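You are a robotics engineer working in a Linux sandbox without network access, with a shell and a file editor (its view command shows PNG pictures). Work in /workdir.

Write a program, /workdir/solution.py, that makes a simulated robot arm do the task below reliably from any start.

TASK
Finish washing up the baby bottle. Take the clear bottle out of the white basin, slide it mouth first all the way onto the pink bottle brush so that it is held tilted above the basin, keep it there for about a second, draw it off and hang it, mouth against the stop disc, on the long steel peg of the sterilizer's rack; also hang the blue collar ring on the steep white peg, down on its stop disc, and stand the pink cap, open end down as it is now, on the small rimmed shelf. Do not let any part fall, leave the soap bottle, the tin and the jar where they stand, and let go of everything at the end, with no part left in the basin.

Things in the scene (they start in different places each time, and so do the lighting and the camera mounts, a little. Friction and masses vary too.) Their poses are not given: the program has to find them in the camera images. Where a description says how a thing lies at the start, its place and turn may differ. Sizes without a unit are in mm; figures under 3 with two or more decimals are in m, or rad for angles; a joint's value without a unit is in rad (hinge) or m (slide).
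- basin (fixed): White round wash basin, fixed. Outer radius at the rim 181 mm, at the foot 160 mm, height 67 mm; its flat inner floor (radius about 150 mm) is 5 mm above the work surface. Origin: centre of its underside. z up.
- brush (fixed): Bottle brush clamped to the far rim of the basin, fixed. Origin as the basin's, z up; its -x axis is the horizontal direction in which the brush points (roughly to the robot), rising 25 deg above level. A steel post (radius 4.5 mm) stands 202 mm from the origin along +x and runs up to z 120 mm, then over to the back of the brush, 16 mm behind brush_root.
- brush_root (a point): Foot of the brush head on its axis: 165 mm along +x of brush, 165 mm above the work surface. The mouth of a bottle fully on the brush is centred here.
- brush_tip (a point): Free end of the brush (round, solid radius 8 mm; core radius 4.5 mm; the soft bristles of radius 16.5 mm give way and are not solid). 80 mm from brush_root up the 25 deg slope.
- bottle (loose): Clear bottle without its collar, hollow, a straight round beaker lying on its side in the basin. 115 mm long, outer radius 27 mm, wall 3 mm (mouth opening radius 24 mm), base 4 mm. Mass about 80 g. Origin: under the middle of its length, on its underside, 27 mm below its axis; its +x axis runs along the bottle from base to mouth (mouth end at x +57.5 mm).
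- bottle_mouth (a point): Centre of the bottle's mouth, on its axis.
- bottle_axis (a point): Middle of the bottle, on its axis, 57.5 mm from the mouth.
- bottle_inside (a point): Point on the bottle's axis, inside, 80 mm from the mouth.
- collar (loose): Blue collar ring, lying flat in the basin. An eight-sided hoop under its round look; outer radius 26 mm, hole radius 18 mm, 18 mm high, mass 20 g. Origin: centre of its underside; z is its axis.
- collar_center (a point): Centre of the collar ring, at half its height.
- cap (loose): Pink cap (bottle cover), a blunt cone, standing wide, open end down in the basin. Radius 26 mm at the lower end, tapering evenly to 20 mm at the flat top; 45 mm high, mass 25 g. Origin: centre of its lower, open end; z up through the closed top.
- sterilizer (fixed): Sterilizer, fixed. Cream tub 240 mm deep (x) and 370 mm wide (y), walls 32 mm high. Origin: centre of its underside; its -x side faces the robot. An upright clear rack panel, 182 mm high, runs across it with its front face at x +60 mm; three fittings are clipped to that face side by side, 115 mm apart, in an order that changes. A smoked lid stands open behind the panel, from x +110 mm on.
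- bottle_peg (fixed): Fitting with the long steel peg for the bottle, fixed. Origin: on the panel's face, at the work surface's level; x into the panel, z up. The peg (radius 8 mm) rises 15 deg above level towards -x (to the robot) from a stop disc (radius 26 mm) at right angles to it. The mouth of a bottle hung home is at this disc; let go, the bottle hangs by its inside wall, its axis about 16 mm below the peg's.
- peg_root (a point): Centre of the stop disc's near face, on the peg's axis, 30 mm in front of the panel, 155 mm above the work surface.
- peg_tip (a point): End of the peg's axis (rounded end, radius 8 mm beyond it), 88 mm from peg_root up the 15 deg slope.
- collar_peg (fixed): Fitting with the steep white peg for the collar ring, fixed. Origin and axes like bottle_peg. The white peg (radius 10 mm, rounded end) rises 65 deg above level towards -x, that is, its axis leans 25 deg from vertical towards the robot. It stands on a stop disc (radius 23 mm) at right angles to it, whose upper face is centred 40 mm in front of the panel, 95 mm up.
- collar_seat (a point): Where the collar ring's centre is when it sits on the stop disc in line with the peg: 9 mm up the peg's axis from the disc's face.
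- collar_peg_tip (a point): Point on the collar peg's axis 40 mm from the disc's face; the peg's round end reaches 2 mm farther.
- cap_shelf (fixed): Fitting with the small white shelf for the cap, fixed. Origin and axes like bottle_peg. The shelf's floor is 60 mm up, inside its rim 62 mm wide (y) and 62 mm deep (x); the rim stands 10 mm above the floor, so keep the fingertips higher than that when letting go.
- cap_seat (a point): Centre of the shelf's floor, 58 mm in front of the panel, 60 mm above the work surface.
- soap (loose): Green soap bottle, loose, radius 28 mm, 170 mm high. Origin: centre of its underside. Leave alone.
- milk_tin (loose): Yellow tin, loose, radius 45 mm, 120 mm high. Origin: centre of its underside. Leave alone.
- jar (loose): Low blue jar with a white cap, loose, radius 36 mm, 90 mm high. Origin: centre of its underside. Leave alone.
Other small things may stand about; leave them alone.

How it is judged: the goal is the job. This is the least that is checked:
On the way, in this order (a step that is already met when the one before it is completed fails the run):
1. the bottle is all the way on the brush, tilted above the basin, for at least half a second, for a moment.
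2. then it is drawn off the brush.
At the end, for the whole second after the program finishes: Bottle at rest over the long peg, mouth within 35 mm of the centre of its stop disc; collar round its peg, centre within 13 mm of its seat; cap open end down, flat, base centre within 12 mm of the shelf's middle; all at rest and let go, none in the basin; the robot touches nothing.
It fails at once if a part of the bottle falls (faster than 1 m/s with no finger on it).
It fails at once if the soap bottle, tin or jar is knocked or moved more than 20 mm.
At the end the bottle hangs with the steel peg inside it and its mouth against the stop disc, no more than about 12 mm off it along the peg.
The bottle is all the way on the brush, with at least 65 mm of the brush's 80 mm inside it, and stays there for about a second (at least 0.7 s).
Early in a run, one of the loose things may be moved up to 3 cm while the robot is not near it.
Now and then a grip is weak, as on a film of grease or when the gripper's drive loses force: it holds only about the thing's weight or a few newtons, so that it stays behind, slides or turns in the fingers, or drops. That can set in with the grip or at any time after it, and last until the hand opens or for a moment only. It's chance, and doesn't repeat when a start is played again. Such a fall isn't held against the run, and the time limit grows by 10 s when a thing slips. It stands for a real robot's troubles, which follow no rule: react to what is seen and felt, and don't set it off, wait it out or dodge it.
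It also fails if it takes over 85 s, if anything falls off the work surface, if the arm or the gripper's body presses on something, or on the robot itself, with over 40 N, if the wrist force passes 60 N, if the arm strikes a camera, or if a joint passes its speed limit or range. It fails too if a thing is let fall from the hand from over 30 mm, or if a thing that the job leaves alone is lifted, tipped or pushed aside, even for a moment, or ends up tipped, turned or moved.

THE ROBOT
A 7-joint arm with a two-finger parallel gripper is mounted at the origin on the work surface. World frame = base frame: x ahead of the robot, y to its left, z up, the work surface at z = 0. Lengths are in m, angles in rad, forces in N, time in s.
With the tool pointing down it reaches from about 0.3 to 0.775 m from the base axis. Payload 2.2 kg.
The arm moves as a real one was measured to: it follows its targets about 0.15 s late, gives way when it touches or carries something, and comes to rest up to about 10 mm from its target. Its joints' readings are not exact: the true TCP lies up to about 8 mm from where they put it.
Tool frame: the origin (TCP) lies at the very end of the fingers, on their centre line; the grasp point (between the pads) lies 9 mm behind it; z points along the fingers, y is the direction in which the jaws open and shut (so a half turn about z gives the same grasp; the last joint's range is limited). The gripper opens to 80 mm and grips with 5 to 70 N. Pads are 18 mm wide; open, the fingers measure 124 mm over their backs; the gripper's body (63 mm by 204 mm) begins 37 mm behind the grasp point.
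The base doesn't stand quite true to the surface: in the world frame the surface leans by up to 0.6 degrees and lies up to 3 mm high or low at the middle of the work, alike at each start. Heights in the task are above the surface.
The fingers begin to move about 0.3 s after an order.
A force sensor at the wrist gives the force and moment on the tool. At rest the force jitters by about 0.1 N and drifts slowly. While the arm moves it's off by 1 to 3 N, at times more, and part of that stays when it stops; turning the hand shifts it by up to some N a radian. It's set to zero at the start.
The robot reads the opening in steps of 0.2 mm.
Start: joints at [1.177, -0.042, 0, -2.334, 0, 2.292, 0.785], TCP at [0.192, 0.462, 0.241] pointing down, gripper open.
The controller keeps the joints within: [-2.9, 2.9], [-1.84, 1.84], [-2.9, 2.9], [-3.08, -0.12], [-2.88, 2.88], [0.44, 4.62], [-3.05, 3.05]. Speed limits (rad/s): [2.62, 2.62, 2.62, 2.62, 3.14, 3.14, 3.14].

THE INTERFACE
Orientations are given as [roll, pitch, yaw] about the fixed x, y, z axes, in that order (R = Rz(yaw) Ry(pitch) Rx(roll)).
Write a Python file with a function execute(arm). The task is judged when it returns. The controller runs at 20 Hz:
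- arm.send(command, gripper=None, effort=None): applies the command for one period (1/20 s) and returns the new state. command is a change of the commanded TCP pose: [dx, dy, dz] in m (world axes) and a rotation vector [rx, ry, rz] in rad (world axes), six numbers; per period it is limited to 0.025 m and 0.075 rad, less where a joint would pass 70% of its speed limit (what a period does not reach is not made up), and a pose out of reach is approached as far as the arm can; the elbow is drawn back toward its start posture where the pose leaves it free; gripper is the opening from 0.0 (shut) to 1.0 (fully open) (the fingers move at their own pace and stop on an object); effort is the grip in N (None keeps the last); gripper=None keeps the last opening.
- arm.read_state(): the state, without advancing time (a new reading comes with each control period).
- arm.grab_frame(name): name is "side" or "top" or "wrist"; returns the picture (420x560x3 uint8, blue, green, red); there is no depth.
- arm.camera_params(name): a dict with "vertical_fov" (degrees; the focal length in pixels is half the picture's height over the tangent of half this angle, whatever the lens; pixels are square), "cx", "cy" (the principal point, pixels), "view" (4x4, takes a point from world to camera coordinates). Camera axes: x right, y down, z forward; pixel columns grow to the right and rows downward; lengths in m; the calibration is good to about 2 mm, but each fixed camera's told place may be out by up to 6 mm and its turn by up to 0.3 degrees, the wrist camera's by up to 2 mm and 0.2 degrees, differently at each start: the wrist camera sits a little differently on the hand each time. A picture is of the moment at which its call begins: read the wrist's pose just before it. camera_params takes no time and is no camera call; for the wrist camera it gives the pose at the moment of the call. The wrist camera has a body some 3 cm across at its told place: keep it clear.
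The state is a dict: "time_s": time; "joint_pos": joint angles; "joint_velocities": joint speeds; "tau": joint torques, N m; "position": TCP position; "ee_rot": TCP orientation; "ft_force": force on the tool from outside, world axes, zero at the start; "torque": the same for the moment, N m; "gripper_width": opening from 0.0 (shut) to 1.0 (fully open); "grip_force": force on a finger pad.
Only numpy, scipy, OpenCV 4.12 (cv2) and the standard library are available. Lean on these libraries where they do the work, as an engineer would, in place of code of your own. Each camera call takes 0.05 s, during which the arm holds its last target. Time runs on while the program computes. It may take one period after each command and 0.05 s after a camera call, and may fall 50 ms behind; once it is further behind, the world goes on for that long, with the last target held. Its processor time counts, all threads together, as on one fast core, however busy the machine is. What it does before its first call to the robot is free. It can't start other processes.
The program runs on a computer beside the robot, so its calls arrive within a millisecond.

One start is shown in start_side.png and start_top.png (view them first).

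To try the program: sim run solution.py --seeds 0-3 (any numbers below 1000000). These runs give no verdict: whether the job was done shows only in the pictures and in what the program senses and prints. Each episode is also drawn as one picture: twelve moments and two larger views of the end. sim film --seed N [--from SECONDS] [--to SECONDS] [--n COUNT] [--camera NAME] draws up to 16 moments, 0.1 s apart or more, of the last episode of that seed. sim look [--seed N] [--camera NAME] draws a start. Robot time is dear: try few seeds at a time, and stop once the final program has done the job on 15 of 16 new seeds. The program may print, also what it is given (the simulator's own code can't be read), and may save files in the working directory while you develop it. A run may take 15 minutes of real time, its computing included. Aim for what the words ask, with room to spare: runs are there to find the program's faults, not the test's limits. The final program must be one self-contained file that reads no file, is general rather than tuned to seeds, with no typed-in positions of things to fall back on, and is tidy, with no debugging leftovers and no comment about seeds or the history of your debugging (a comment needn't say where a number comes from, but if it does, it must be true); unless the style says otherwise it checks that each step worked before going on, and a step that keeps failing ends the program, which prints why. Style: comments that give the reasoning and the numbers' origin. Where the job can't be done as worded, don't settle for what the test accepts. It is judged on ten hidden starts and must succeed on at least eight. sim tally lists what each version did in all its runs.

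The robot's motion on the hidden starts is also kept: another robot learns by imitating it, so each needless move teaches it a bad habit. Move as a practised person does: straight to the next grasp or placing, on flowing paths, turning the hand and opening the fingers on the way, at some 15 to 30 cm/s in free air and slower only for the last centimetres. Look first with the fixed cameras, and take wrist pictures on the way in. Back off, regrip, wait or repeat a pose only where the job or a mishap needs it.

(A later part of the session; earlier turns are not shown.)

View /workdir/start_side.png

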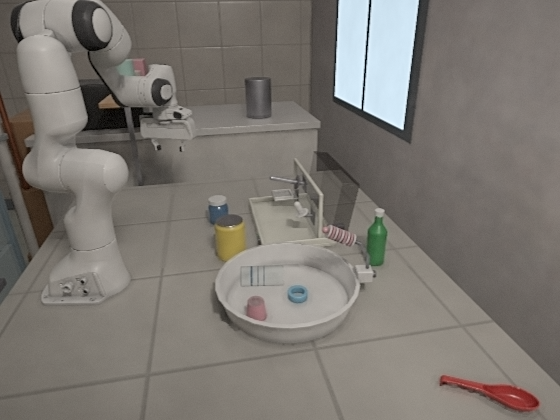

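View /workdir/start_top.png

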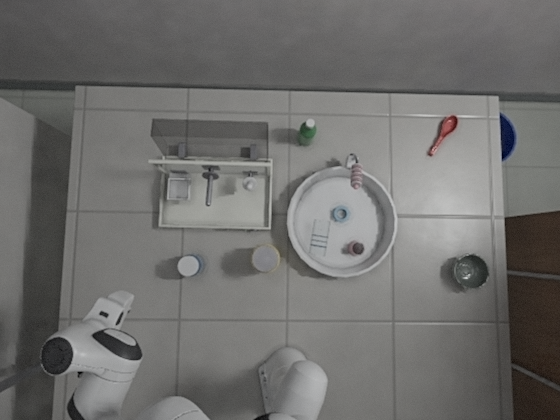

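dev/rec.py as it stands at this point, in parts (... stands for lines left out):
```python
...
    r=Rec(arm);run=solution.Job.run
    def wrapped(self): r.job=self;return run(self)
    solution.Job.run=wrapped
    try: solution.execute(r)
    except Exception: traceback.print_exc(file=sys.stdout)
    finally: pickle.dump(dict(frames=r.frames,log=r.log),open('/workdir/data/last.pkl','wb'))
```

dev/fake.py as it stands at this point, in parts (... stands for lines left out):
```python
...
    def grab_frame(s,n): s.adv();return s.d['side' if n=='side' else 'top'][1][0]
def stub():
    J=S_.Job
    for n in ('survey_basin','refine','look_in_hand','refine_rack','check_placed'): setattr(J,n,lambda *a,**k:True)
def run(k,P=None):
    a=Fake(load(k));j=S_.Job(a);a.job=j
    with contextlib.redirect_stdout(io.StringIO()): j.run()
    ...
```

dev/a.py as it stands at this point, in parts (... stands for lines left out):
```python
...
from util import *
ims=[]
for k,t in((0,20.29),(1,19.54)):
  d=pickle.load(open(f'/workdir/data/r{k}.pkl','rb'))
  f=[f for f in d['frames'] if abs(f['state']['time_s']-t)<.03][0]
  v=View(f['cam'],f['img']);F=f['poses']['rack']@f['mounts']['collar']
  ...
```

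```bash
cd /workdir; cp solution.py dev/v1.py; python3 - <<'E'
s=open('solution.py').read()
head=s[:s.index('# ---------------------------------------------------------------------------------------- scene')]
head=head.replace('''class Mishap(Exception):
    """A step did not work; the part can be tried again."""
''','''class Mishap(Exception):
    """A step did not work; it can be tried again."""


class Blocked(Mishap):
    """The hand, or what it holds, ran into something."""


class Lost(Mishap):
    """The part is not in the hand, and has to be looked for."""
''')
head=head.replace('''BOTTLE_BODY = lathe(*PROFILES["bottle"])
''','''BODIES = {name: lathe(*profile) for name, profile in PROFILES.items()}
''').replace('BOTTLE_BODY','BODIES["bottle"]').replace('Outline(lathe(*PROFILES["cap"]), PINK)','Outline(BODIES["cap"], PINK)')
head=head.replace('''BOTTLE_FROM_AFAR = LOOKS["bottle"][:2] + [Outline(lathe((27, z - 2), (27, z + 2)), DARK_BLUE) for z in BANDS]
''','''FAR_LOOKS = LOOKS | {"bottle": LOOKS["bottle"][:2] + [Outline(lathe((27, z - 2), (27, z + 2)), DARK_BLUE) for z in BANDS]}
# Share of a part's outline that must lie on edges to believe a wrist fit; good fits give about
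# 0.95 for the cap and the collar, and 0.65 for the clear bottle.
SEEN = {"cap": 0.65, "collar": 0.65, "bottle": 0.45}
''')
head=head.replace('Outline(lathe((36, 0), (36, 68)), -PINK), Outline(ring(33, 90))]','Outline(lathe((36, 0), (36, 68)), -PINK),\n            Outline(ring(33, 90)), Outline(ring(32, 90), -BLUE)]')
head=head.replace('''    def __init__(self, params, picture):
        self.T =''','''    def __init__(self, params, picture, tool=None):
        self.tool = tool        # where the hand was
        self.T =''')
body='''# ---------------------------------------------------------------------------------------- scene

def beads(points, radius):
    return np.c_[points, np.full(len(points), radius * MM)]


def rod(a, b, radius):
    return beads(np.linspace(a, b, int(math.dist(a, b) / 9) + 2) * MM, radius)


def shell(profile, margin, bead=4):
    """Beads that fill out the surface of a cylinder or cone, and a margin round it."""
    (r0, z0), (r1, z1) = profile
    zs = np.linspace(z0 + bead, z1 - bead, int((z1 - z0) / 14) + 2)
    rings = [ring(np.interp(z, (z0, z1), (r0, r1)) - bead, z, int(r0 * 0.6)) for z in zs]
    return beads(np.vstack(rings), bead + margin)


def fence(x, y, z, radius):
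    corners = [(-x, -y, z), (x, -y, z), (x, y, z), (-x, y, z)]
    return np.vstack([rod(corners[i - 1], corners[i], radius) for i in range(4)])


def put(T, spheres):
    return np.c_[apply(T, spheres[:, :3]), spheres[:, 3]]


# Obstacles are clouds of spheres (x, y, z, radius), whose distance to the hand's boxes is exact.
# The brush's clamp and the lid are judged from pictures. Bystanders get a margin, as they are only
# seen from afar and must never be touched.
BASIN_SOLID = np.vstack([beads(ring(r, z, 110), 3) for r, z in ((175, 64), (178, 64), (169, 46), (161, 22))])
BRUSH_SOLID = np.vstack([put(BRUSH, rod((0, 0, 10), (0, 0, 62), 17)), put(BRUSH, rod((0, 0, -16), (0, 0, 80), 8)),
                         rod((202, 0, 120), (180, 0, 158), 5), rod((202, 0, 80), (202, 0, 120), 5),
                         rod((195, 0, 50), (195, 0, 65), 26)])
RACK_SOLID = np.vstack([fence(116, 181, 28, 4), rod((120, -185, 200), (120, 185, 200), 10)]
                       + [rod((65, -178, z), (65, 178, z), 6) for z in (178, 155, 130, 100, 70)])
FITTING_SOLIDS = {"cap": fence(33, 33, 8, 2),
                  "collar": np.vstack([rod((0, 0, 0), (0, 0, 32), 10), beads(ring(21, -2, 16), 2)]),
                  "bottle": np.vstack([rod((0, 0, -25), (0, 0, 88), 8), beads(ring(24, -2, 24), 2)])}
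SOLIDS = {name: shell(profile, 8 * (name in BYSTANDERS)) for name, profile in PROFILES.items()}

TABLE_MIDDLE, TABLE_SPAN = (0.55, 0, 0), (0.3, 0.55)    # the part of the table that the arm reaches


def middle(name, pose):
    return apply(pose, BODIES[name].mean(0))


def resting(name, rise):
    """A part's pose on a floor at the origin, with its axis rising by an angle in degrees."""
    pose = leaning((0, 0, 0), rise)
    return frame(-middle(name, pose) * (1, 1, 0) - Z * apply(pose, BODIES[name])[:, 2].min()) @ pose


# The ways a part can rest, the way it starts first. On its side, the cap dips by its taper.
RESTS = {"cap": {"upright": resting("cap", 90), "on its side": resting("cap", -7.6), "upturned": resting("cap", -90)},
         "collar": {"flat": resting("collar", 90), "on edge": resting("collar", 0)},
         "bottle": {"on its side": resting("bottle", 0)}}


def turned(pose, step):
    """A resting pose at every heading, `step` degrees apart; just itself if its axis is upright."""
    headings = [0] if abs(pose[2, 2]) > 0.9 else np.radians(np.arange(0, 360, step))
    return [frame(rotvec=Z * heading) @ pose for heading in headings]


def end_for_end(bottle):
    """The other pose of a bottle that shows the same three bands."""
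    return bottle @ frame(Z * 2 * BANDS[1] * MM, X * np.pi)


def mouth_walls(view, bottle):
    """How clearly the wall shows, as two dark lines, along the 20 mm nearest the bottle's mouth."""
    bottle, _ = view.slide(FAR_LOOKS["bottle"], bottle, 9 * MM, 1.5 * MM)
    across = np.cross(bottle[:3, 2], view.eye - bottle[:3, 3])
    offsets = np.outer((-1, 1), np.arange(18, 37, 1.5) * MM)[..., None] * across / norm(across)
    points = offsets.reshape(-1, 1, 3) + apply(bottle, box([0], [0], range(2, 20, 2)))
    grey = (view.colour_at(view.project(points)) @ BRIGHT).mean(1).reshape(2, -1)
    return np.mean(np.max((grey[:, :-6] + grey[:, 6:]) / 2 - grey[:, 3:-3], axis=1))


class Scene:
    """Where everything is: poses by name, as the joint readings would put them."""

    def __init__(self, top, side):
        self.poses = {}
        self.find_rack(top)
        self.find_basin(top)
        self.hide_brush(top)
        for name in PARTS:
            self.find_in_basin(name, top, side)
        for name in BYSTANDERS:
            self.poses[name], _ = top.sweep(LOOKS[name], [frame(TABLE_MIDDLE)], TABLE_SPAN)
            top.hide(self.body(name))
        self.from_above = dict(self.poses)      # as the overhead camera has them

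    def find_rack(self, top):
        starts = [frame(TABLE_MIDDLE, Z * a) for a in np.radians(np.arange(-36, 37, 2))]
        rack, score = top.sweep(TUB_LOOK, starts, TABLE_SPAN)
        if score < 0.3:
            raise GiveUp("the sterilizer is not in view")
        rack, _ = top.fit(TUB_LOOK, rack, (0.01, 0.01, 0.003, 0, 0, 0.05), (3, 2, 2))
        options = {(name, y): frame(Y * y * MM) @ FITTINGS[name] for name in PARTS for y in SLOTS}
        scores = {key: top.slide(FITTING_LOOKS[key[0]], rack @ T, 3 * MM, 1.5 * MM)[1] for key, T in options.items()}
        order = max(itertools.permutations(SLOTS), key=lambda ys: sum(scores[key] for key in zip(PARTS, ys)))
        self.mounts = {name: options[name, y] for name, y in zip(PARTS, order)}
        self.rack_look = TUB_LOOK + [o for name in PARTS for o in placed(FITTING_LOOKS[name], self.mounts[name])]
        self.poses["rack"] = rack

    def find_basin(self, top):
        basin, score = top.sweep(BASIN_LOOK, [frame(TABLE_MIDDLE)], TABLE_SPAN)
        if score < 0.3:
            raise GiveUp("the basin is not in view")
        basin, _ = top.fit(BASIN_LOOK, basin, (0.01, 0.01, 0.003, 0, 0, 0), (3, 2, 2))
        axis = apply(BRUSH, box([0], [0], range(5, 81, 5)))
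        turns = [basin @ frame(rotvec=Z * a) for a in np.radians(np.arange(-90, 90))]
        pink = [top.mean_contrast(apply(T, axis), PINK) for T in turns]
        self.poses["basin"] = turns[np.argmax(gaussian_filter1d(pink, 2))]

    def find_in_basin(self, name, top, side):
        floor = self.spot(name, "basin")
        starts = [floor @ pose for pose in turned(next(iter(RESTS[name].values())), 5)]
        pose, score = top.sweep(FAR_LOOKS[name], starts, (0.125, 0.125))
        if score < 0.15:
            raise GiveUp(f"the {name} is not in the basin")
        if name == "bottle":
            # The bands fit either way round. Near the wall the lines are faint, but there the
            # wrong way round would reach beyond the basin's floor.
            def likelihood(bottle):
                beyond = norm((apply(bottle, BODIES[name]) - floor[:3, 3])[:, :2], axis=1).max() - 0.155
                return mouth_walls(top, bottle) + mouth_walls(side, bottle) - 2 * max(beyond, 0)
            pose = max(pose, end_for_end(pose), key=likelihood)
        self.poses[name] = pose
        top.hide(self.body(name))

    def find_fallen(self, name, top, near):
        """Places on the table where a dropped part may be, the likeliest first."""
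        to_above = self.from_above["basin"] @ inv(self.poses["basin"])
        self.hide_brush(top, to_above)
        for other in set(PARTS + BYSTANDERS) - {name}:
            top.hide(apply(to_above, self.body(other)), 4)
        rests = [pose for rest in RESTS[name].values() for pose in turned(rest, 10 if name == "bottle" else 45)]
        for centre, span in ((near, (0.2, 0.25)), (near, (0.2, 0.25)), (TABLE_MIDDLE, TABLE_SPAN)):
            pose, _ = top.sweep(FAR_LOOKS[name], [frame((*centre[:2], BASIN_FLOOR)) @ rest for rest in rests], span)
            top.hide(apply(pose, BODIES[name]))
            yield apply(inv(to_above), middle(name, pose))

    def recheck_bystanders(self, top):
        """Follow any bystander that someone has moved since the first look."""
        for name in BYSTANDERS:
            _, there = top.slide(LOOKS[name], self.from_above[name], 4 * MM)
            pose, score = top.slide(LOOKS[name], self.from_above[name], 36 * MM, 3 * MM)
            if score > max(0.25, 1.4 * there):
                self.poses[name] = pose @ inv(self.from_above[name]) @ self.poses[name]
                self.from_above[name] = pose

    def refine_station(self, view, station):
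        """Improve the basin's or the rack's pose from a wrist picture, and move the things near it along.

        The overhead camera and the joint readings disagree by up to 20 mm.
        """
        if station == "basin":
            look, doubt = BASIN_LOOK, (0.005, 0.005, 0.002, 0, 0, 0)
        else:
            look, doubt = self.rack_look, (0.01, 0.01, 0.01, 0.01, 0.01, 0.02)
        pose, _ = view.slide(look, self.poses[station], 22 * MM)
        pose, support = view.fit(look, pose, doubt, (12, 9, 6, 4, 3, 2))
        # A short piece of rim says too little about where along itself it is.
        if support < 0.5 or len(view.trace(look, pose)[0]) < 70:
            return False
        change = pose @ inv(self.poses[station])
        for name in PARTS + BYSTANDERS:
            if self.station_at(self.poses[name][:3, 3]) == station:
                self.poses[name] = change @ self.poses[name]
        self.poses[station] = pose
        return True

    def match(self, view, name, pose, tilt=0.0):
        """Fit a part at rest to a wrist picture, from a pose within a few millimetres of it."""
        doubt = (0.01, 0.01, 0.004, tilt, tilt, 0.15 * (abs(pose[2, 2]) < 0.8))
        return view.fit(LOOKS[name], pose, doubt, (14, 9, 6, 4, 3, 2), frame(middle(name, pose)))

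    def refine_part(self, view, name, span):
        """Improve a part's pose from a wrist picture, if it shows within `span` of where it was."""
        pose, support = self.match(view, name, view.slide(LOOKS[name], self.poses[name], span, 3 * MM)[0])
        whole = len(view.trace(LOOKS[name], pose, hidden_too=True)[0])
        if support < SEEN[name] or len(view.trace(LOOKS[name], pose)[0]) < 0.45 * whole:
            return False
        self.poses[name] = pose
        return True

    def identify(self, view, name, near, perches):
        """Find a part in a wrist picture however it has come to rest: near a point, or on a perch."""
        self.hide_brush(view)
        for other in set(PARTS + BYSTANDERS) - {name}:
            if apply(view.T, self.body(other))[:, 2].min() > 0.02:
                view.hide(self.body(other))
        floor = frame((*near[:2], self.poses[self.station_at(near)][2, 3] + BASIN_FLOOR))
        slid = [view.slide(LOOKS[name], floor @ pose, 0.06, 4 * MM) for rest in RESTS[name].values()
                for pose in turned(rest, 12 if name == "bottle" else 20)]
        guesses = [pose for pose, _ in sorted(slid, key=lambda s: -s[1])[:8]] + perches
        if name == "bottle":
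            guesses += [end_for_end(pose) for pose in guesses[:3]]
        # It may lean on something, but believe that only if it fits clearly better than lying level.
        fits = [(*self.match(view, name, pose, tilt), 0.4 * tilt) for pose in guesses for tilt in (0, 0.2)]
        pose, support, _ = max(fits, key=lambda f: f[1] - f[2])
        whole = len(view.trace(LOOKS[name], pose, hidden_too=True)[0])
        if support < SEEN[name] or len(view.trace(LOOKS[name], pose)[0]) < 0.45 * whole:
            return False
        self.poses[name] = pose
        return True

    def hide_brush(self, view, shift=np.eye(4)):
        for outline in BRUSH_LOOK:
            points = apply(shift @ self.poses["basin"], outline.points)
            if apply(view.T, points)[:, 2].min() > 0.02:
                view.hide(points, 2)

    def body(self, name):
        return apply(self.poses[name], BODIES[name])

    def spot(self, name, where):
        """Frame of a place where a part can be put: its "fitting", the "brush" or the "basin"'s floor."""
        if where == "fitting":
            return self.poses["rack"] @ self.mounts[name]
        return self.poses["basin"] @ (BRUSH if where == "brush" else frame(Z * BASIN_FLOOR))

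    def threaded(self, name, pose):
        """What a part in this pose is threaded on: its "fitting", the "brush", or None."""
        for where, length in {"collar": [("fitting", 40)], "bottle": [("fitting", 96), ("brush", 88)]}.get(name, []):
            on = inv(self.spot(name, where)) @ pose
            if norm(on[:2, 3]) < 22 * MM and -30 * MM < on[2, 3] < length * MM and on[2, 2] > 0.8:
                return where
        return None

    def station_at(self, point):
        return min(("basin", "rack"), key=lambda s: norm(self.poses[s][:2, 3] - point[:2]))

    def obstacles(self, without=(), poses=None):
        poses = self.poses | (poses or {})
        clouds = {"basin": put(poses["basin"], BASIN_SOLID), "brush": put(poses["basin"], BRUSH_SOLID),
                  "rack": put(poses["rack"], RACK_SOLID)}
        clouds |= {name + " fitting": put(self.spot(name, "fitting"), FITTING_SOLIDS[name]) for name in PARTS}
        clouds |= {name: put(poses[name], SOLIDS[name]) for name in SOLIDS}
        return np.vstack([cloud for name, cloud in clouds.items() if name not in without])


'''
a=s.index('# ------------------------------------------------------------------------------------- planning');b=s.index('# How each part is held')
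body+=s[a:b].replace('lathe(*PROFILES[name])','BODIES[name]')
body+='''def outward_cost(poses):
    """Pointing much more than 20 degrees outward lines up the wrist's joints and drops the forearm."""
    outward = np.sum(poses[:, :2, 2] * poses[:, :2, 3], axis=1) / norm(poses[:, :2, 3], axis=1)
    return np.where(outward < 0.7, 10 * np.maximum(outward - 0.34, 0), np.inf)


# How each part is held and put down.
#   heights: places along its axis for the grasp point, best first (the bottle's centre of mass is
#            near 64; the collar is taken high, to keep the fingertips off the floor)
#   leans:   degrees between the fingers and its axis; the steep ones serve a part that has toppled
#   shorts:  how far the grasp point may stop short of the axis, to keep the hand above the rim
#   slack:   degrees it may be askew on its fitting, to lean the hand away from the steel peg
#   lead_in: length of the straight way in, along the fitting
#   sag:     how far below its peg's axis it is let go (the bottle hangs 16 below)
Handling = namedtuple("Handling", "force heights leans shorts slack lead_in sag")
HANDLING = {"cap": Handling(20, (33, 38), (*range(-30, 31, 6), -60, -50, 50, 60, -140, 140), [0], 3.5, 30, 0),
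            "collar": Handling(25, (14, 17), (*range(-15, 16, 5), -52, 52), [0], 6, 60, 0),
            "bottle": Handling(40, (64, 54, 76), (-100, -90, -80, 80, 90, 100), (0, 4), 0, 120, 12)}
Plan = namedtuple("Plan", "cost gap hold turn")


def holds(name):
    """Ways to hold a part: the tool's pose in the part's frame, and a cost."""
    how = HANDLING[name]
    for (rank, height), lean, short in itertools.product(enumerate(how.heights), how.leans, how.shorts):
        askew = abs(lean) - 90 * (name == "bottle")
        if name != "bottle" and askew > 45:
            height = PROFILES[name][1][1] / 2 + 3 * rank
        hold = frame(Z * height * MM, -Y * math.radians(lean)) @ FLIP @ frame(Z * (PAD - short * MM))
        yield hold, 0.5 * rank + 0.1 * short + min((askew / (30 if name == "cap" else 12)) ** 2, 6)


@functools.cache
def seatings(name, where):
    """Poses in which a part may be put down, in the frame of the spot, and their costs."""
    how = HANDLING[name]
    if where == "fitting":
        skews = sorted(set(itertools.product((-how.slack, 0, how.slack), repeat=2)))
        spins = (0, 180) if name == "bottle" else (0, -12, 12, 180, 168, 192)
        options = [(frame(-X * how.sag * MM, np.radians((*skew, 0))) @ frame(rotvec=Z * math.radians(spin)),
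                    0.4 * np.count_nonzero(skew) + 0.1 * (spin % 180 != 0)) for skew in skews for spin in spins]
    else:
        # To be gripped afresh: best the way it started, else a step on the way there.
        rests = list(RESTS[name].values())[:2 if name == "cap" else 1]
        options = [(frame(place, Z * heading) @ rest @ frame(rotvec=Z * spin), 20 * rank)
                   for rank, rest in enumerate(rests) for spin in ((0,) if rest[2, 2] > 0.9 else (0, np.pi))
                   for place in box((-50, 10), (-55, 0, 55), [0]) for heading in np.radians(range(0, 360, 30))]
    return tuple(np.array(column) for column in zip(*options))


def choose_seating(scene, name, where, hold, others=None):
    """The best way to put down a part held so: cost, clearance and pose in the spot's frame."""
    seats, costs = seatings(name, where)
    spot = scene.spot(name, where)
    poses = spot @ seats @ hold
    costs = costs + outward_cost(poses)
    fine = reachable(poses) & (poses[:, 2, 2] < -0.45) & np.isfinite(costs)
    if where == "fitting":
        fine &= poses[:, :3, 2] @ scene.poses["rack"][:3, 0] > -0.5
        fine &= name != "bottle" or reachable(scene.spot(name, "brush") @ seats @ hold)
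    else:
        fine &= floor_clearance(poses, spot[2, 3]) > 0
        for other in set(PARTS) - {name}:
            apart = (spot @ seats @ np.r_[BODIES[name].mean(0), 1])[:, :3] - middle(other, scene.poses[other])
            fine &= norm(apart, axis=1) > (0.095 if "bottle" in (name, other) else 0.065)
    if not fine.any():
        return np.inf, -np.inf, None
    gaps = clearance(poses[fine], scene.obstacles([name, name + " fitting"], others))
    costs = costs[fine] + crowding(gaps)
    return costs.min(), gaps[costs.argmin()], seats[fine][costs.argmin()]


def lift_clearance(scene, name, poses, spheres):
    """Clearance at each grasp and on the way straight up from it."""
    gaps = np.minimum(clearance(poses, spheres), clearance(frame(Z * 0.04) @ poses, spheres))
    # The floor's height is known better than anything else, so less room is needed there.
    return np.minimum(gaps, floor_clearance(poses, scene.body(name)[:, 2].min()) + 6 * MM)


def choose_grasp(scene, name, where, spin_now, others=None):
    """The cheapest grasp of a part, counting room at both ends of its way and the hand's turning."""
    turns = np.array([frame(rotvec=Z * a) for a in np.radians(np.arange(0, 360, 7.5))])
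    options = []
    for hold, cost in holds(name):
        picks = scene.poses[name] @ turns @ hold
        fine = (picks[:, 2, 2] < -0.72) & (np.abs(picks[:, 2, 1]) < 0.15) & reachable(picks)
        if not fine.any():
            continue
        seat_cost, seat_gap, seat = choose_seating(scene, name, where, hold, others)
        if seat is None:
            continue
        picks, spins = picks[fine], coordinates(picks[fine])[:, 5]
        turning = np.abs(spins - spin_now) + np.abs(spins - coordinates(scene.spot(name, where) @ seat @ hold)[5])
        costs = cost + seat_cost + 0.5 * turning + 5 * np.abs(picks[:, 2, 1]) + outward_cost(picks)
        options += [Plan(c, seat_gap, hold, turn) for c, turn in zip(costs, turns[fine])]
    # Clearance is the dear part: work it out in batches, cheapest first, while one might still win.
    options.sort(key=lambda plan: plan.cost)
    spheres = scene.obstacles([name, name + " fitting"] if scene.threaded(name, scene.poses[name]) else [name], others)
    best = Plan(np.inf, -np.inf, None, None)
    while options and options[0].cost < best.cost:
        batch, options = options[:60], options[60:]
        gaps = lift_clearance(scene, name, np.array([scene.poses[name] @ p.turn @ p.hold for p in batch]), spheres)
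        best = min([best] + [p._replace(cost=p.cost + crowding(g), gap=min(p.gap, g)) for p, g in zip(batch, gaps)],
                   key=lambda plan: plan.cost)
    return best


def choose_order(scene, spin_now):
    """Cap, collar, bottle if there is room: a hung bottle is in the hand's way at the next fitting.

    The bottle never goes first, as the rack is measured while carrying the small parts.
    """
    @functools.cache
    def gap(name, done):
        home = {n: scene.spot(n, "fitting") @ frame(-X * HANDLING[n].sag * MM) for n in done}
        return choose_grasp(scene, name, "fitting", spin_now, home).gap

    def room(order):
        return min(gap(name, frozenset(order[:i])) for i, name in enumerate(order))

    if room(PARTS) >= ROOMY:
        return list(PARTS)
    return list(max((o for o in itertools.permutations(PARTS) if o[0] != "bottle"), key=lambda o: round(room(o), 3)))


'''
a=s.index('LB = 15');b=s.index('def roomiest')
body+=s[a:b].replace('LB = 15\n','').replace('BLEND = 2.4 ','BLEND = 2.7 ')
a=b;b=s.index('# --------------------------------------------------------------------------------------- motion')
t=s[a:b].replace('LB *','15 *').replace('''    return [(point, FREE) for point in roomiest(routes, spheres, held)[1:]]
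''','''    # Ease off on the last stretch, as the way turns a corner there.
    return list(zip(roomiest(routes, spheres, held)[1:], [FREE] * 5 + [0.75 * FREE]))
''').replace('''        # In free air the arm strays by a centimetre, so a route wants three times a grasp's room.
        poses = transforms(samples)
''','''        poses = transforms(samples)
        # Rounded corners stray by a centimetre, so a route wants three times a grasp's room. The
        # upper arm should not lean back: on coming upright again, the shoulder would swing round.
''').replace('''

    A chord would pass close to the base, where the upper arm stands upright and the shoulder's
    joints swing wildly for small moves.
    """''','"""')
t=t.replace('''    return roomiest([[point, shifted(point, rack @ (back, side, rise))] for side in (0, -0.025, 0.025) for back in (0, -0.02, -0.04)],
                    spheres, held)[1]''','''    shifts = itertools.product((0, -0.02, -0.04), (0, -0.025, 0.025), [rise])
    return roomiest([[point, shifted(point, rack @ shift)] for shift in shifts], spheres, held)[1]''')
body+=t
body+='''# --------------------------------------------------------------------------------------- motion

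# Franka's modified Denavit-Hartenberg table: a, d, alpha.
LINKS = [frame(rotvec=X * alpha * np.pi / 2) @ frame((a, 0, d)) for a, d, alpha in
         ((0, .333, 0), (0, 0, -1), (0, .316, 1), (.0825, 0, 1), (-.0825, .384, -1), (0, 0, 1), (.088, 0, 1))]
# A model that matches logged moves and torques: springs and dampers at the joints and at the flange
# (shift, turn) pull the arm to its target, after a delay, against dry friction and its inertia.
STIFFNESS = (40, 30, 50, 25, 35, 25, 10), (750, 15)
DAMPING = (4, 6, 5, 5, 3, 2, 1), (37, 2)
INERTIA = (0.5, 1.2, 0.3, 0.1, 0.1, 0.05, 0.05), (4.5, 0)
FRICTION = np.array([1.15, 1.55, 1.0, 0.68, 0.92, 0.84, 0.39])
DELAY = 0.067
ELBOW_PULL = 0.65 * np.array([0, 1, 1, 1, 1, 1, 0])         # per second, towards the start posture
JOINT_SPEED = 0.5 * np.array([2.62] * 4 + [3.14] * 3)       # the controller cuts off at 70% of the limits
BUMP = 10.0                     # well above the force sensor's error in motion, well below the limits
CONTACT = 3.0                   # can be told from that error during a slow approach


def jacobians(joints):
    """Jacobians of the TCP and of the flange, which lies 112 mm behind it."""
    steps = (link @ frame(rotvec=Z * q) for link, q in zip(LINKS, joints))
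    links = np.array(list(itertools.accumulate(steps, np.matmul)))
    axes, origins = links[:, :3, 2], links[:, :3, 3]
    flange = origins[-1] + 0.107 * axes[-1]
    return [np.vstack([np.cross(axes, point - origins).T, axes.T]) for point in (flange + 0.112 * axes[-1], flange)]


def in_joint_space(coefficients, J):
    at_joints, at_flange = coefficients
    return np.diag(at_joints) + J.T @ (np.repeat(at_flange, 3)[:, None] * J)


def tool_pose(state):
    return frame(state["position"], Rotation.from_euler("xyz", state["ee_rot"]).as_rotvec())


class Pilot:
    """Keeps the tool on a timed path, and watches the wrist force and the grip meanwhile."""

    def __init__(self, arm):
        self.arm = arm
        self.state = arm.read_state()
        self.posture = self.state["joint_pos"]
        self.sent = self.pose()
        self.path, self.index = coordinates(self.sent)[None], 0
        self.rate, self.behind = 1.0, 0.0
        self.trim, self.play = np.zeros(6), np.zeros(7)
        self.rest_force = np.zeros(3)
        self.finger_order = {}
        self.held_width = None

    def pose(self):
        return tool_pose(self.state)

    def width(self):
        return self.state["gripper_width"] * FULL_OPENING

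    def force(self):
        return self.state["ft_force"] - self.rest_force

    def end(self):
        return len(self.path) - 1

    def here(self, ahead=0.0):
        """The path's pose now, or some periods ahead."""
        i, share = divmod(np.clip(self.index + ahead, 0, self.end()), 1)
        return self.path[int(i)] * (1 - share) + self.path[min(int(i) + 1, self.end())] * share

    def way_back(self, distance):
        """The pose that the path passed this far from here."""
        past = self.path[int(self.index)::-1]
        far = norm(past[:, :3] - self.state["position"], axis=1) > distance
        return past[far.argmax() if far.any() else -1]

    def fingers(self, opening, force=None):
        self.finger_order = {"gripper": opening / FULL_OPENING, "effort": force}
        self.held_width = None

    def start(self, legs):
        self.path, marks = trajectory(self.here(), legs)
        self.index = 0
        self.state = self.arm.read_state()
        return marks

    def steer(self, goal, by):
        """Bend the rest of the path towards a new end, the change being complete at period `by`."""
        change = goal - self.path[-1]
        periods = max(by - self.index, 8, norm(change[:3]) / (0.08 * DT))
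        self.path = np.vstack([self.path] + [self.path[-1]] * (math.ceil(self.index + periods) - self.end()))
        u = np.clip((np.arange(len(self.path)) - self.index) / periods, 0, 1)
        self.path += np.outer(u * u * (3 - 2 * u), change)

    def halt(self, at_once):
        """End the path: where the tool is, or after braking."""
        if at_once:
            self.path = np.r_[self.state["position"], self.here()[3:]][None]
        else:
            self.path = np.array([self.here(k * self.rate) for k in np.cumsum([0, .85, .7, .55, .4, .25, .1, 0])])
        self.index = 0

    def lead(self):
        """The path's pose one delay from now, and how far ahead of it the target must be to get there."""
        before, pose, after = transforms([self.here(k + self.rate * DELAY / DT) for k in (-1, 0, 1)])
        back, ahead = twist(before, pose), twist(pose, after)
        joints = self.state["joint_pos"] + 0.15 * self.state["joint_velocities"]
        J, at_flange = jacobians(joints)
        solve = J.T @ inv(J @ J.T + 1e-4 * np.eye(6))
        speed, acceleration = solve @ (ahead + back) / (2 * DT), solve @ (ahead - back) / DT ** 2
        # Where the wrist's joints line up they must turn fast; go slower rather than be cut short.
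        self.rate += 0.5 * (1 / np.clip(np.max(np.abs(speed) / JOINT_SPEED), 1, 4) - self.rate)
        speed = speed * self.rate + (np.eye(7) - solve @ J) @ (ELBOW_PULL * (self.posture - joints))
        # Friction is turned round over 9 mrad of a joint's travel, so that it does not chatter.
        self.play = np.clip(self.play + speed * DT / 0.0045, -1, 1)
        torque = (in_joint_space(DAMPING, at_flange) @ speed + FRICTION * self.play
                  + in_joint_space(INERTIA, at_flange) @ acceleration * self.rate ** 2)
        return pose, J @ np.linalg.solve(in_joint_space(STIFFNESS, at_flange), torque)

    def tick(self):
        """One control period."""
        error = twist(self.pose(), transforms(self.here())[0])
        # Trim off steady errors, such as sag, mostly while going slowly.
        self.trim += 1.2 * DT * error / (1 + (norm((self.here(1) - self.here())[:3]) / DT / 0.1) ** 2)
        # A picture holds the target for a period; make that up over the next two.
        self.behind = min(self.behind + (self.arm.read_state()["time_s"] - self.state["time_s"]) / DT, 1)
        self.index = min(self.index + self.rate + min(self.behind, 0.5), self.end())
        self.behind = max(self.behind - 0.5, 0)

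        pose, lead = self.lead()
        step = twist(self.sent, moved(pose, lead + self.trim + 0.15 * error))
        step /= max(1, norm(step[:3]) / 0.025, norm(step[3:]) / 0.075)
        self.sent = moved(self.sent, step)
        self.state = self.arm.send(step, **self.finger_order)
        self.finger_order = {}
        if self.held_width is not None and self.width() < self.held_width - 10 * MM:
            self.held_width = None
            raise Lost("it slipped out of the fingers")

    def run(self, until=math.inf, feel=None):
        """Follow the path to a period, or its end. With `feel`, stop at a push against that way."""
        while self.index < min(until, self.end()):
            self.tick()
            if norm(self.force()) > BUMP:
                raise Blocked("it ran into something")
            if feel is None:
                # The sensor's zero wanders as the hand moves and turns; follow it over a second or so.
                self.rest_force += 0.06 * self.force() / max(1, norm(self.force()) / CONTACT)
            elif -self.force() @ feel > CONTACT:
                return True
        return False

    def wait(self, seconds, done=lambda: False):
        for _ in range(round(seconds / DT)):
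            if done():
                break
            self.tick()

    def view(self, camera):
        """A picture; in the wrist camera's, the fingers are masked."""
        params, state = self.arm.camera_params(camera), self.arm.read_state()
        view = View(params, self.arm.grab_frame(camera), tool_pose(state))
        if camera == "wrist":
            gap = state["gripper_width"] * FULL_OPENING / MM / 2
            for side in (-1, 1):
                finger = np.vstack([box((-11, 11), (side * (gap - 1), side * (gap + 16)), (1, -18)),
                                    box((-13, 13), (side * gap, side * (gap + 26)), (-35, -50))])
                view.hide(apply(view.tool, finger), 5)
        return view


# ------------------------------------------------------------------------------------------ job

ATTEMPTS = 5
ON_BRUSH, OFF_BRUSH = -3, 130   # the mouth's distance from the brush's root; its tip ends at 88


def between_pads(held):
    """A part's pose in the tool frame once the jaws have centred and squared it."""
    lean = math.atan2(held[0, 2], -held[2, 2])
    return frame(held[:3, 3] * (1, 0, 1)) @ FLIP @ frame(rotvec=Y * lean)


class Job:
    def __init__(self, arm):
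        self.pilot = Pilot(arm)
        self.scene = Scene(self.pilot.view("top"), self.pilot.view("side"))
        self.todo = choose_order(self.scene, self.pilot.here()[5])
        self.leaving = []       # legs that take the hand clear of where it is; the next move starts with them
        self.held = None        # the pose in the tool frame of the part in hand, which is todo[0]
        self.missing = None     # where todo[0] was last seen, if it is lost
        self.placed = None      # the part just put away, to be checked as the hand leaves it
        self.washed = False

    def say(self, text):
        print(f"{self.pilot.state['time_s']:5.1f} s  {text}")

    def run(self):
        mishaps = Counter()
        while self.todo or self.placed:
            try:
                self.next_step()
            except Mishap as mishap:
                name = self.todo[0] if self.todo else self.placed
                self.say(f"{name}: {mishap}")
                mishaps[name] += 1
                if mishaps[name] == ATTEMPTS:
                    raise GiveUp(f"the {name} went wrong {ATTEMPTS} times; last, {mishap}") from None
                self.recover(name, mishap)
        self.say("all done")

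    def next_step(self):
        if not self.todo:
            self.pilot.start(self.leaving)
            self.leaving = []
            self.pilot.run()
            return self.check_placed()
        name = self.todo[0]
        if self.missing is not None:
            return self.search(name)
        if self.held is None:
            return self.pick(name)
        if choose_seating(self.scene, name, "fitting", inv(self.held))[1] < TOO_TIGHT:
            self.say(f"{name}: setting it down for a better grip")
            return self.place(name, "basin")
        if name == "bottle" and not self.washed:
            return self.wash()
        return self.place(name, "fitting")

    def recover(self, name, mishap):
        """Stop, and note what the next step must do about a mishap."""
        pilot, blocked = self.pilot, isinstance(mishap, Blocked)
        self.leaving = [(pilot.way_back(0.04), SLOW)] if blocked else []
        if isinstance(mishap, Lost):
            if self.held is not None:
                self.scene.poses[name] = pilot.pose() @ self.held
            self.held, self.missing = None, self.scene.poses[name]
        width, pilot.held_width = pilot.held_width, None
        pilot.halt(at_once=blocked)
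        pilot.wait(0.4)
        pilot.held_width = width
        if self.held is None:
            pilot.fingers(OPENING)

    def set_off(self, hover, legs, name=None):
        """Start one flowing move: away from here, across to `hover` and on along `legs`.

        Returns the periods at which it has left, reaches `hover` and ends each leg.
        """
        start = self.leaving[-1][0] if self.leaving else self.pilot.here()
        held = None if self.held is None else box_round(name, self.held)
        marks = self.pilot.start(self.leaving + crossing(start, hover, self.scene.obstacles([name]), held) + legs)
        left = marks[0] if self.leaving else 0
        self.leaving = []
        return left, *marks[-len(legs) - 1:]

    # ---- taking a part

    def plan_grasp(self, name):
        """A grasp that takes a part to its fitting or, failing that, to the basin for a better one."""
        for where in ("fitting", "basin"):
            plan = choose_grasp(self.scene, name, where, self.pilot.here()[5])
            if plan.gap >= TOO_TIGHT:
                return plan
        raise GiveUp(f"the hand has no room to take the {name} as it lies")

    def pick(self, name):
        pilot, scene = self.pilot, self.scene
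        plan = self.plan_grasp(name)

        def grasp():
            return coordinates(scene.poses[name] @ plan.turn @ plan.hold)

        above, hover = way_up(scene, grasp(), scene.obstacles([name]))
        left, at_hover, at_above, _ = self.set_off(hover, [(above, NEAR), (grasp(), SLOW)])
        pilot.fingers(OPENING)
        if self.placed:
            pilot.run(left + 2)
            self.check_placed()
        pilot.run(at_hover - 1)
        self.survey(name)
        gap = lift_clearance(scene, name, transforms(grasp()), scene.obstacles([name]))[0]
        if gap < min(plan.gap - 2 * MM, ROOMY / 2) and self.plan_grasp(name).gap > gap + 2 * MM:
            raise Mishap("it is not quite where it was; another grasp has more room")
        pilot.steer(grasp(), at_above)
        pilot.run(at_above - 2)
        scene.refine_part(pilot.view("wrist"), name, 9 * MM)
        pilot.steer(grasp(), pilot.end() - 5)
        # The fingers start 0.3 s after the order, just as the hand arrives.
        pilot.run(pilot.end() - 7)
        self.grip(name, plan)

    def survey(self, name):
        """Refine the part to be taken and its surroundings from one wrist picture, a little each period."""
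        pilot, scene = self.pilot, self.scene
        view = pilot.view("wrist")
        station = scene.station_at(scene.poses[name][:3, 3])
        scene.refine_station(view, station)
        # Someone may have moved it by 30 mm.
        if not scene.refine_part(view, name, 48 * MM):
            raise Lost("it is not where it was")
        if name == "bottle" and not scene.threaded(name, scene.poses[name]):
            if mouth_walls(view, end_for_end(scene.poses[name])) > mouth_walls(view, scene.poses[name]) + 0.02:
                scene.poses[name] = end_for_end(scene.poses[name])
                raise Mishap("its mouth is at the other end")
        for other in self.todo[1:]:
            if scene.station_at(scene.poses[other][:3, 3]) == station:
                pilot.run(pilot.index + 0.1)
                scene.refine_part(view, other, 36 * MM)

    def grip(self, name, plan):
        pilot, scene, force = self.pilot, self.scene, HANDLING[name].force
        pilot.fingers(0, force)
        pilot.run()
        scene.recheck_bystanders(pilot.view("top"))
        pilot.wait(1.0, lambda: pilot.state["grip_force"] > 0.7 * force)
        if not 36 * MM < pilot.width() < 60 * MM:
            raise Lost("the fingers missed it")
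        pilot.held_width = pilot.width()
        self.held = between_pads(inv(pilot.pose()) @ scene.poses[name] @ plan.turn)
        if not scene.threaded(name, scene.poses[name]):
            above, hover = way_up(scene, pilot.here(), scene.obstacles([name]), box_round(name, self.held))
            self.leaving = [(above, NEAR), (hover, FREE)]

    def look_in_hand(self, view, name):
        """Measure how the part sits between the fingers, then mask it in the picture."""
        pads = view.tool @ frame(-Z * PAD)

        def fitted(pose, pitch):
            return view.fit(LOOKS[name], pose, (0.003, 0.002, 0.002, 0.005, pitch, 0.005), (16, 10, 6, 4, 3), pads)

        # A silhouette shows a long part's pitch well, and a squat one's hardly at all.
        pose, support = fitted(view.tool @ self.held, 0.04 if name == "bottle" else 0.012)
        if support < SEEN[name] + 0.05:
            # In a weak grip it can only slide along the pads and swing about them.
            swung = [pads @ frame(rotvec=Y * a) @ inv(pads) @ view.tool @ self.held for a in np.arange(-6, 7) * 0.15]
            slid = [view.slide(LOOKS[name], T, 16 * MM, axes=(pads[:3, 0], pads[:3, 2])) for T in swung]
            others = [fitted(T, 0.08) for T, _ in sorted(slid, key=lambda s: -s[1])[:4]]
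            best = max(others, key=lambda f: f[1])
            if best[1] > support + 0.1:
                pose, support = best
        if support >= SEEN[name]:
            held, self.held = self.held, inv(view.tool) @ pose
            if angle(held[:3, 2], self.held[:3, 2]) > 0.12 or norm((held - self.held)[:3, 3]) > 8 * MM:
                raise Mishap("it has shifted in the fingers")
        view.hide(apply(view.tool @ self.held, BODIES[name]), 8)

    # ---- washing and putting down

    def wash(self):
        pilot, scene = self.pilot, self.scene
        spin = frame(rotvec=Z * np.pi * (self.held[2, 0] > 0))      # the hand stays on top

        def at(mouth):
            return coordinates(scene.spot("bottle", "brush") @ frame(Z * mouth * MM) @ spin @ inv(self.held))

        def look():
            view = pilot.view("wrist")
            scene.hide_brush(view)
            self.look_in_hand(view, "bottle")
            return view

        if scene.threaded("bottle", pilot.pose() @ self.held) == "brush":
            pilot.start([(at(ON_BRUSH), SLOW)])
        else:
            self.leaving = self.leaving[:1]
            left, lined_up, _, _ = self.set_off(at(OFF_BRUSH), [(at(15), NEAR), (at(ON_BRUSH), SLOW)], "bottle")
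            pilot.run(left + 1)
            look()
            pilot.steer(at(ON_BRUSH), lined_up)
            pilot.run(lined_up - 3)
            scene.refine_station(look(), "basin")
            pilot.steer(at(ON_BRUSH), lined_up + 5)
        pilot.run()
        # With the gentle stop before and start after, this makes about a second.
        pilot.wait(0.6)
        look()
        mouth = (inv(scene.spot("bottle", "brush")) @ pilot.pose() @ self.held)[:3, 3]
        if norm(mouth) > 10 * MM:
            raise Mishap("it is not all the way on the brush")
        self.washed = True
        self.say(f"bottle: washed, {80 - mouth[2] / MM:.0f} mm onto the brush")

    def place(self, name, where):
        """Put the held part down on its "fitting", or in the "basin" to be gripped afresh."""
        pilot, scene, how = self.pilot, self.scene, HANDLING[name]
        _, gap, seat = choose_seating(scene, name, where, inv(self.held))
        if gap < TOO_TIGHT:
            raise GiveUp(f"there is no room to put the {name} down as it sits in the fingers")
        lead_in, sag = (how.lead_in, how.sag) if where == "fitting" else (45, 0)

        def at(distance):
            """The tool's pose with the part this far out; the bottle goes on coaxially and sinks on the way."""
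            out = frame(np.array((sag * np.clip(distance / 50 - 0.2, 0, 1), 0, distance)) * MM)
            return coordinates(scene.spot(name, where) @ out @ seat @ inv(self.held))

        # It ends beyond the stop, to be ended by touch.
        last_legs = [(at(8), SLOW), (at(-10), TOUCH)]
        threaded = scene.threaded(name, pilot.pose() @ self.held)
        if threaded == where:
            at_near = pilot.start(last_legs)[0]
        else:
            if threaded:
                spot = scene.spot(name, threaded)
                out = OFF_BRUSH * MM - (inv(spot) @ pilot.pose() @ self.held)[2, 3]
                self.leaving = [(shifted(pilot.here(), spot[:3, 2] * out), NEAR)]
            spheres, held = scene.obstacles([name]), box_round(name, self.held)
            if where == "basin":
                hover, legs = way_up(scene, at(0), spheres, held)[1], [(at(lead_in), NEAR)]
            elif name == "bottle":
                hover, legs = at(lead_in + 20), [(at(lead_in), NEAR), (at(60), NEAR), (at(20), NEAR)]
            else:
                hover, legs = way_out(scene, at(lead_in), spheres, held), [(at(lead_in), NEAR)]
            left, at_hover, lined_up, *_, at_near, _ = self.set_off(hover, legs + last_legs, name)
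            for look_at, done_by in ((left + 1, at_hover), (at_hover - 2, lined_up), (lined_up - 1, at_near - 2)):
                pilot.run(look_at)
                view = pilot.view("wrist")
                self.look_in_hand(view, name)
                # The held bottle fills the picture, and its peg leaves 16 mm of play anyway.
                if look_at > left + 1 and name != "bottle":
                    seen = scene.refine_station(view, "rack" if where == "fitting" else "basin")
                    if not seen and where == "fitting" and look_at < at_hover:
                        raise Mishap("the rack is not to be seen")
                pilot.steer(at(-10), done_by)
        self.touch_down(name, where, at_near, seat)
        self.let_go(name, where)

    def touch_down(self, name, where, at_near, seat):
        pilot, spot = self.pilot, self.scene.spot(name, where)
        pilot.run(at_near - 3)
        pilot.run(feel=-spot[:3, 2])
        # Stopped this early, it stands on the shelf's rim or has caught on the peg.
        if where == "fitting" and (inv(spot) @ pilot.pose() @ self.held - seat)[2, 3] > 7 * MM:
            raise Blocked("it stopped short of its seat")
        pilot.halt(at_once=True)

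    def let_go(self, name, where):
        pilot, scene = self.pilot, self.scene
        scene.poses[name] = pilot.pose() @ self.held
        width = pilot.width()
        pilot.fingers(OPENING)
        pilot.wait(1.5, lambda: pilot.width() > width + 4 * MM)
        if pilot.width() <= width + 4 * MM:
            raise GiveUp("the fingers do not open")
        self.held = None
        if where == "fitting":
            self.placed = self.todo.pop(0)
            clear = shifted(pilot.here(), -pilot.pose()[:3, 2] * 0.05)
            self.leaving = [(clear, NEAR), (way_out(scene, clear, scene.obstacles()), FREE)]
        else:
            self.missing = scene.poses[name]

    def check_placed(self):
        """Look back at the part just put away; if it is not home, it goes back on the list."""
        scene, name = self.scene, self.placed
        view = self.pilot.view("wrist")
        scene.refine_station(view, "rack")
        spot = scene.spot(name, "fitting")
        # Let go, the collar and the bottle settle against their pegs.
        rest = spot @ frame(-X * {"cap": 0, "collar": 6, "bottle": 16}[name] * MM)
        pose, _ = view.slide(LOOKS[name], rest, 8 * MM, axes=(spot[:3, 1], spot[:3, 2 if name == "bottle" else 0]))
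        pose, support = view.fit(LOOKS[name], pose, (0.003, 0.003, 0.002, 0.02, 0.02, 0.02), (12, 8, 5, 3, 2), pose)
        off = (inv(rest) @ pose)[:3, 3]
        self.placed = None
        if support < SEEN[name] - 0.1 or norm(off) > 10 * MM:
            self.todo.insert(0, name)
            raise Lost("it is not on its seat")
        scene.poses[name] = pose
        self.say(f"{name}: in place")

    # ---- finding a lost part

    def search(self, name):
        """Look down where the part was last seen; if it is not there, ask the overhead camera."""
        pilot, scene, last = self.pilot, self.scene, self.missing
        near, perches = middle(name, last), []
        for where in ("fitting", "brush")[:1 + (name == "bottle")]:
            spot = scene.spot(name, where)
            if norm((inv(spot) @ last)[:3, 3]) < 0.1:
                hang, depths = (16, range(-20, 61, 8)) if name == "bottle" else (0, (0, 10, 20))
                perches += [spot @ frame(np.array((-hang, 0, depth)) * MM) for depth in depths]
        if perches:
            self.look_from(shifted(pilot.here(), -pilot.pose()[:3, 2] * 0.06) if pilot.here()[2] < near[2] + 0.04 else pilot.here(), False)
        else:
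            self.look_from(self.viewpoint(near), True)
        found = scene.identify(pilot.view("wrist"), name, near, perches)
        if not found:
            bearing = math.atan2(near[1], near[0])
            aside = bearing + (0.8 if bearing < 0.1 else -0.8)
            self.look_from(np.array([0.52 * math.cos(aside), 0.52 * math.sin(aside), 0.28, 0, 0, aside + np.pi / 4]), True)
            for place in scene.find_fallen(name, pilot.view("top"), near):
                if found or not 0.3 < norm(place[:2]) < 0.78:
                    continue
                self.look_from(self.viewpoint(place), True)
                view = pilot.view("wrist")
                scene.refine_station(view, scene.station_at(place))
                found = scene.identify(view, name, place, [])
        if not found:
            raise GiveUp(f"the {name} is nowhere to be found within reach")
        self.missing = None
        self.say(f"{name}: found")

    def viewpoint(self, place):
        """An upright pose of the hand from which the wrist camera shows a place on the table."""
        spins = self.pilot.here()[5] + np.array([0, -0.6, 0.6, -1.2, 1.2])
        views = np.array([(place[0] - back * math.cos(spin), place[1] - back * math.sin(spin), height, 0, 0, spin)
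                          for height, back in ((0.15, 0.01), (0.19, 0.0), (0.24, -0.01)) for spin in spins])
        poses = transforms(views)
        gaps = clearance(poses, self.scene.obstacles(self.todo[:1]))
        return views[np.argmax(np.minimum(gaps, 0.025) + reachable(poses))]

    def look_from(self, point, crossing_over):
        pilot = self.pilot
        if not crossing_over:
            pilot.start([(point, NEAR)])
        else:
            if pilot.here()[2] < 0.1:
                self.leaving = [(shifted(pilot.here(), Z * 0.06), NEAR)]
            self.set_off(point, [], self.todo[0])
        pilot.run()


def execute(arm):
    try:
        Job(arm).run()
    except GiveUp as reason:
        print(f"Stopped: {reason}.")
'''
open('solution.py','w').write((head+body).replace('from collections import namedtuple','from collections import Counter, namedtuple'))
s=open('dev/rec.py').read()
s=s.replace("    try: solution.execute(r)","""    S=solution;fit=S.View.fit;r.fits=[]
    def lfit(self,model,pose,*a,**k):
        p,sup=fit(self,model,pose,*a,**k)
        nm=[n for n in S.LOOKS if S.LOOKS[n] is model] or ['basin' if model is S.BASIN_LOOK else 'rack']
        r.fits.append((arm.read_state()['time_s'],sys._getframe(2 if sys._getframe(1).f_code.co_name in('match','fitted') else 1).f_code.co_name,nm[0],sup,pose,p,len(self.trace(model,p)[0]) if 0 else 0));return p,sup
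    S.View.fit=lfit
    lg=S.Job.let_go
    def llg(self,name,where):
        print('      touch',name,((S.inv(self.scene.spot(name,where))@self.pilot.pose()@self.held)[:3,3]*1e3).round(1),self.pilot.force().round(1));return lg(self,name,where)
    S.Job.let_go=llg
    try: solution.execute(r)""").replace("log=r.log)","log=r.log,fits=r.fits)")
open('dev/rec.py','w').write(s)
s=open('dev/fake.py').read()
s=s.replace("""    for n in ('survey_basin','refine','look_in_hand','refine_rack','check_placed'): setattr(J,n,lambda *a,**k:True)
""","""    for n in ('survey','look_in_hand'): setattr(J,n,lambda *a,**k:True)
    for n in ('refine_station','refine_part','recheck_bystanders'): setattr(S_.Scene,n,lambda *a,**k:True)
    J.check_placed=lambda s:setattr(s,'placed',None)
""")
open('dev/fake.py','w').write(s)
E
cat > dev/fits.py <<'E'
import sys;sys.path.insert(0,'/workdir')
from solution import *
from util import *
for k in sys.argv[1:]:
  d=pickle.load(open(f'/workdir/data/r{k}.pkl','rb'));print('seed',k)
  for t,c,n,s,a,b,_ in d['fits'][2:]: print('%5.1f %-15s %-7s %.2f'%(t,c,n,s),(twist(a,b)/MM).round(1),(b[:3,3]/MM).round(1))
E
time OPENBLAS_NUM_THREADS=1 python3 dev/fake.py
```

```text
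seed T q3 q2min q4min q7 clip emax near_rms near_max
[[ 0.   36.45  0.44 -0.09 -2.7   2.68  0.67  8.33  0.75  1.74]
 [ 1.   33.3   0.46 -0.06 -2.61  2.22  0.89  8.01  0.97  1.85]
 [ 2.   35.85  0.48 -0.07 -2.55  2.02  0.86  8.1   0.81  2.4 ]
 [ 3.   35.45  0.47 -0.08 -2.55  2.1   0.92  8.62  0.73  1.86]
 [ 4.   34.9   0.42 -0.06 -2.63  2.35  1.01  7.76  0.75  1.91]
 [ 5.   36.1   0.46 -0.19 -2.71  2.02  0.91  8.42  0.85  2.28]
 [ 6.   36.65  0.46 -0.17 -2.55  2.4   0.76  7.97  0.77  2.02]
 [ 7.   34.45  0.51 -0.04 -2.59  1.99  0.79  7.86  0.75  1.7 ]
 [ 8.   37.6   0.51 -0.19 -2.56  2.23  0.76  7.88  0.95  2.14]
 [ 9.   36.8   0.51 -0.11 -2.59  2.32  0.76  7.68  0.79  1.91]
 [10.   34.6   0.45 -0.05 -2.61  2.2   0.87  7.83  0.72  1.83]
 [11.   34.9   0.4  -0.09 -2.59  2.61  1.07  8.13  0.8   1.94]
 [12.   33.35  0.71 -0.19 -2.77  2.68  0.87  8.57  0.84  1.78]
 [13.   37.9   0.44 -0.08 -2.51  2.72  0.71  7.72  0.8   1.96]
 [14.   38.5   0.54 -0.06 -2.55  2.4   0.61  8.02  0.88  1.81]
 [15.   34.65  0.55 -0.09 -2.55  1.88  1.    8.17  0.79  2.33]
 [16.   39.2   0.54 -0.13 -2.5   2.11  0.89  8.19  0.8   1.86]
 [17.   37.    0.56 -0.08 -2.67  2.4   1.1   8.05  0.99  1.76]
 [18.   37.    0.43 -0.21 -2.66  2.75  0.86  8.41  0.78  1.74]
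 [19.   36.05  0.51 -0.26 -2.64  2.62  1.03  7.98  0.87  1.95]
 [20.   36.45  0.47 -0.05 -2.62  2.4   0.83  7.8   0.72  1.67]
 [21.   39.    0.53 -0.22 -2.6   2.23  1.13  8.13  0.99  2.06]
 [22.   38.6   0.43 -0.15 -2.51  2.35  0.59  8.    0.81  2.05]
 [23.   35.    0.46 -0.09 -2.56  2.61  0.93  8.97  0.73  1.83]
 [24.   35.95  0.47 -0.13 -2.56  2.44  0.87  8.35  0.85  2.02]
 [25.   36.4   0.42 -0.04 -2.52  2.39  0.72  8.12  0.74  1.78]
 [26.   37.4   0.45 -0.12 -2.65  2.66  0.92  8.56  0.75  1.77]
 [27.   33.6   0.47 -0.06 -2.58  2.41  0.85  8.02  0.74  1.92]]
[13.5    36.1821  0.4845 -0.1127 -2.5966  2.3646  0.8638  8.1295  0.8117  1.9234]

real	0m25.608s
user	1m27.143s
sys	0m2.312s
```

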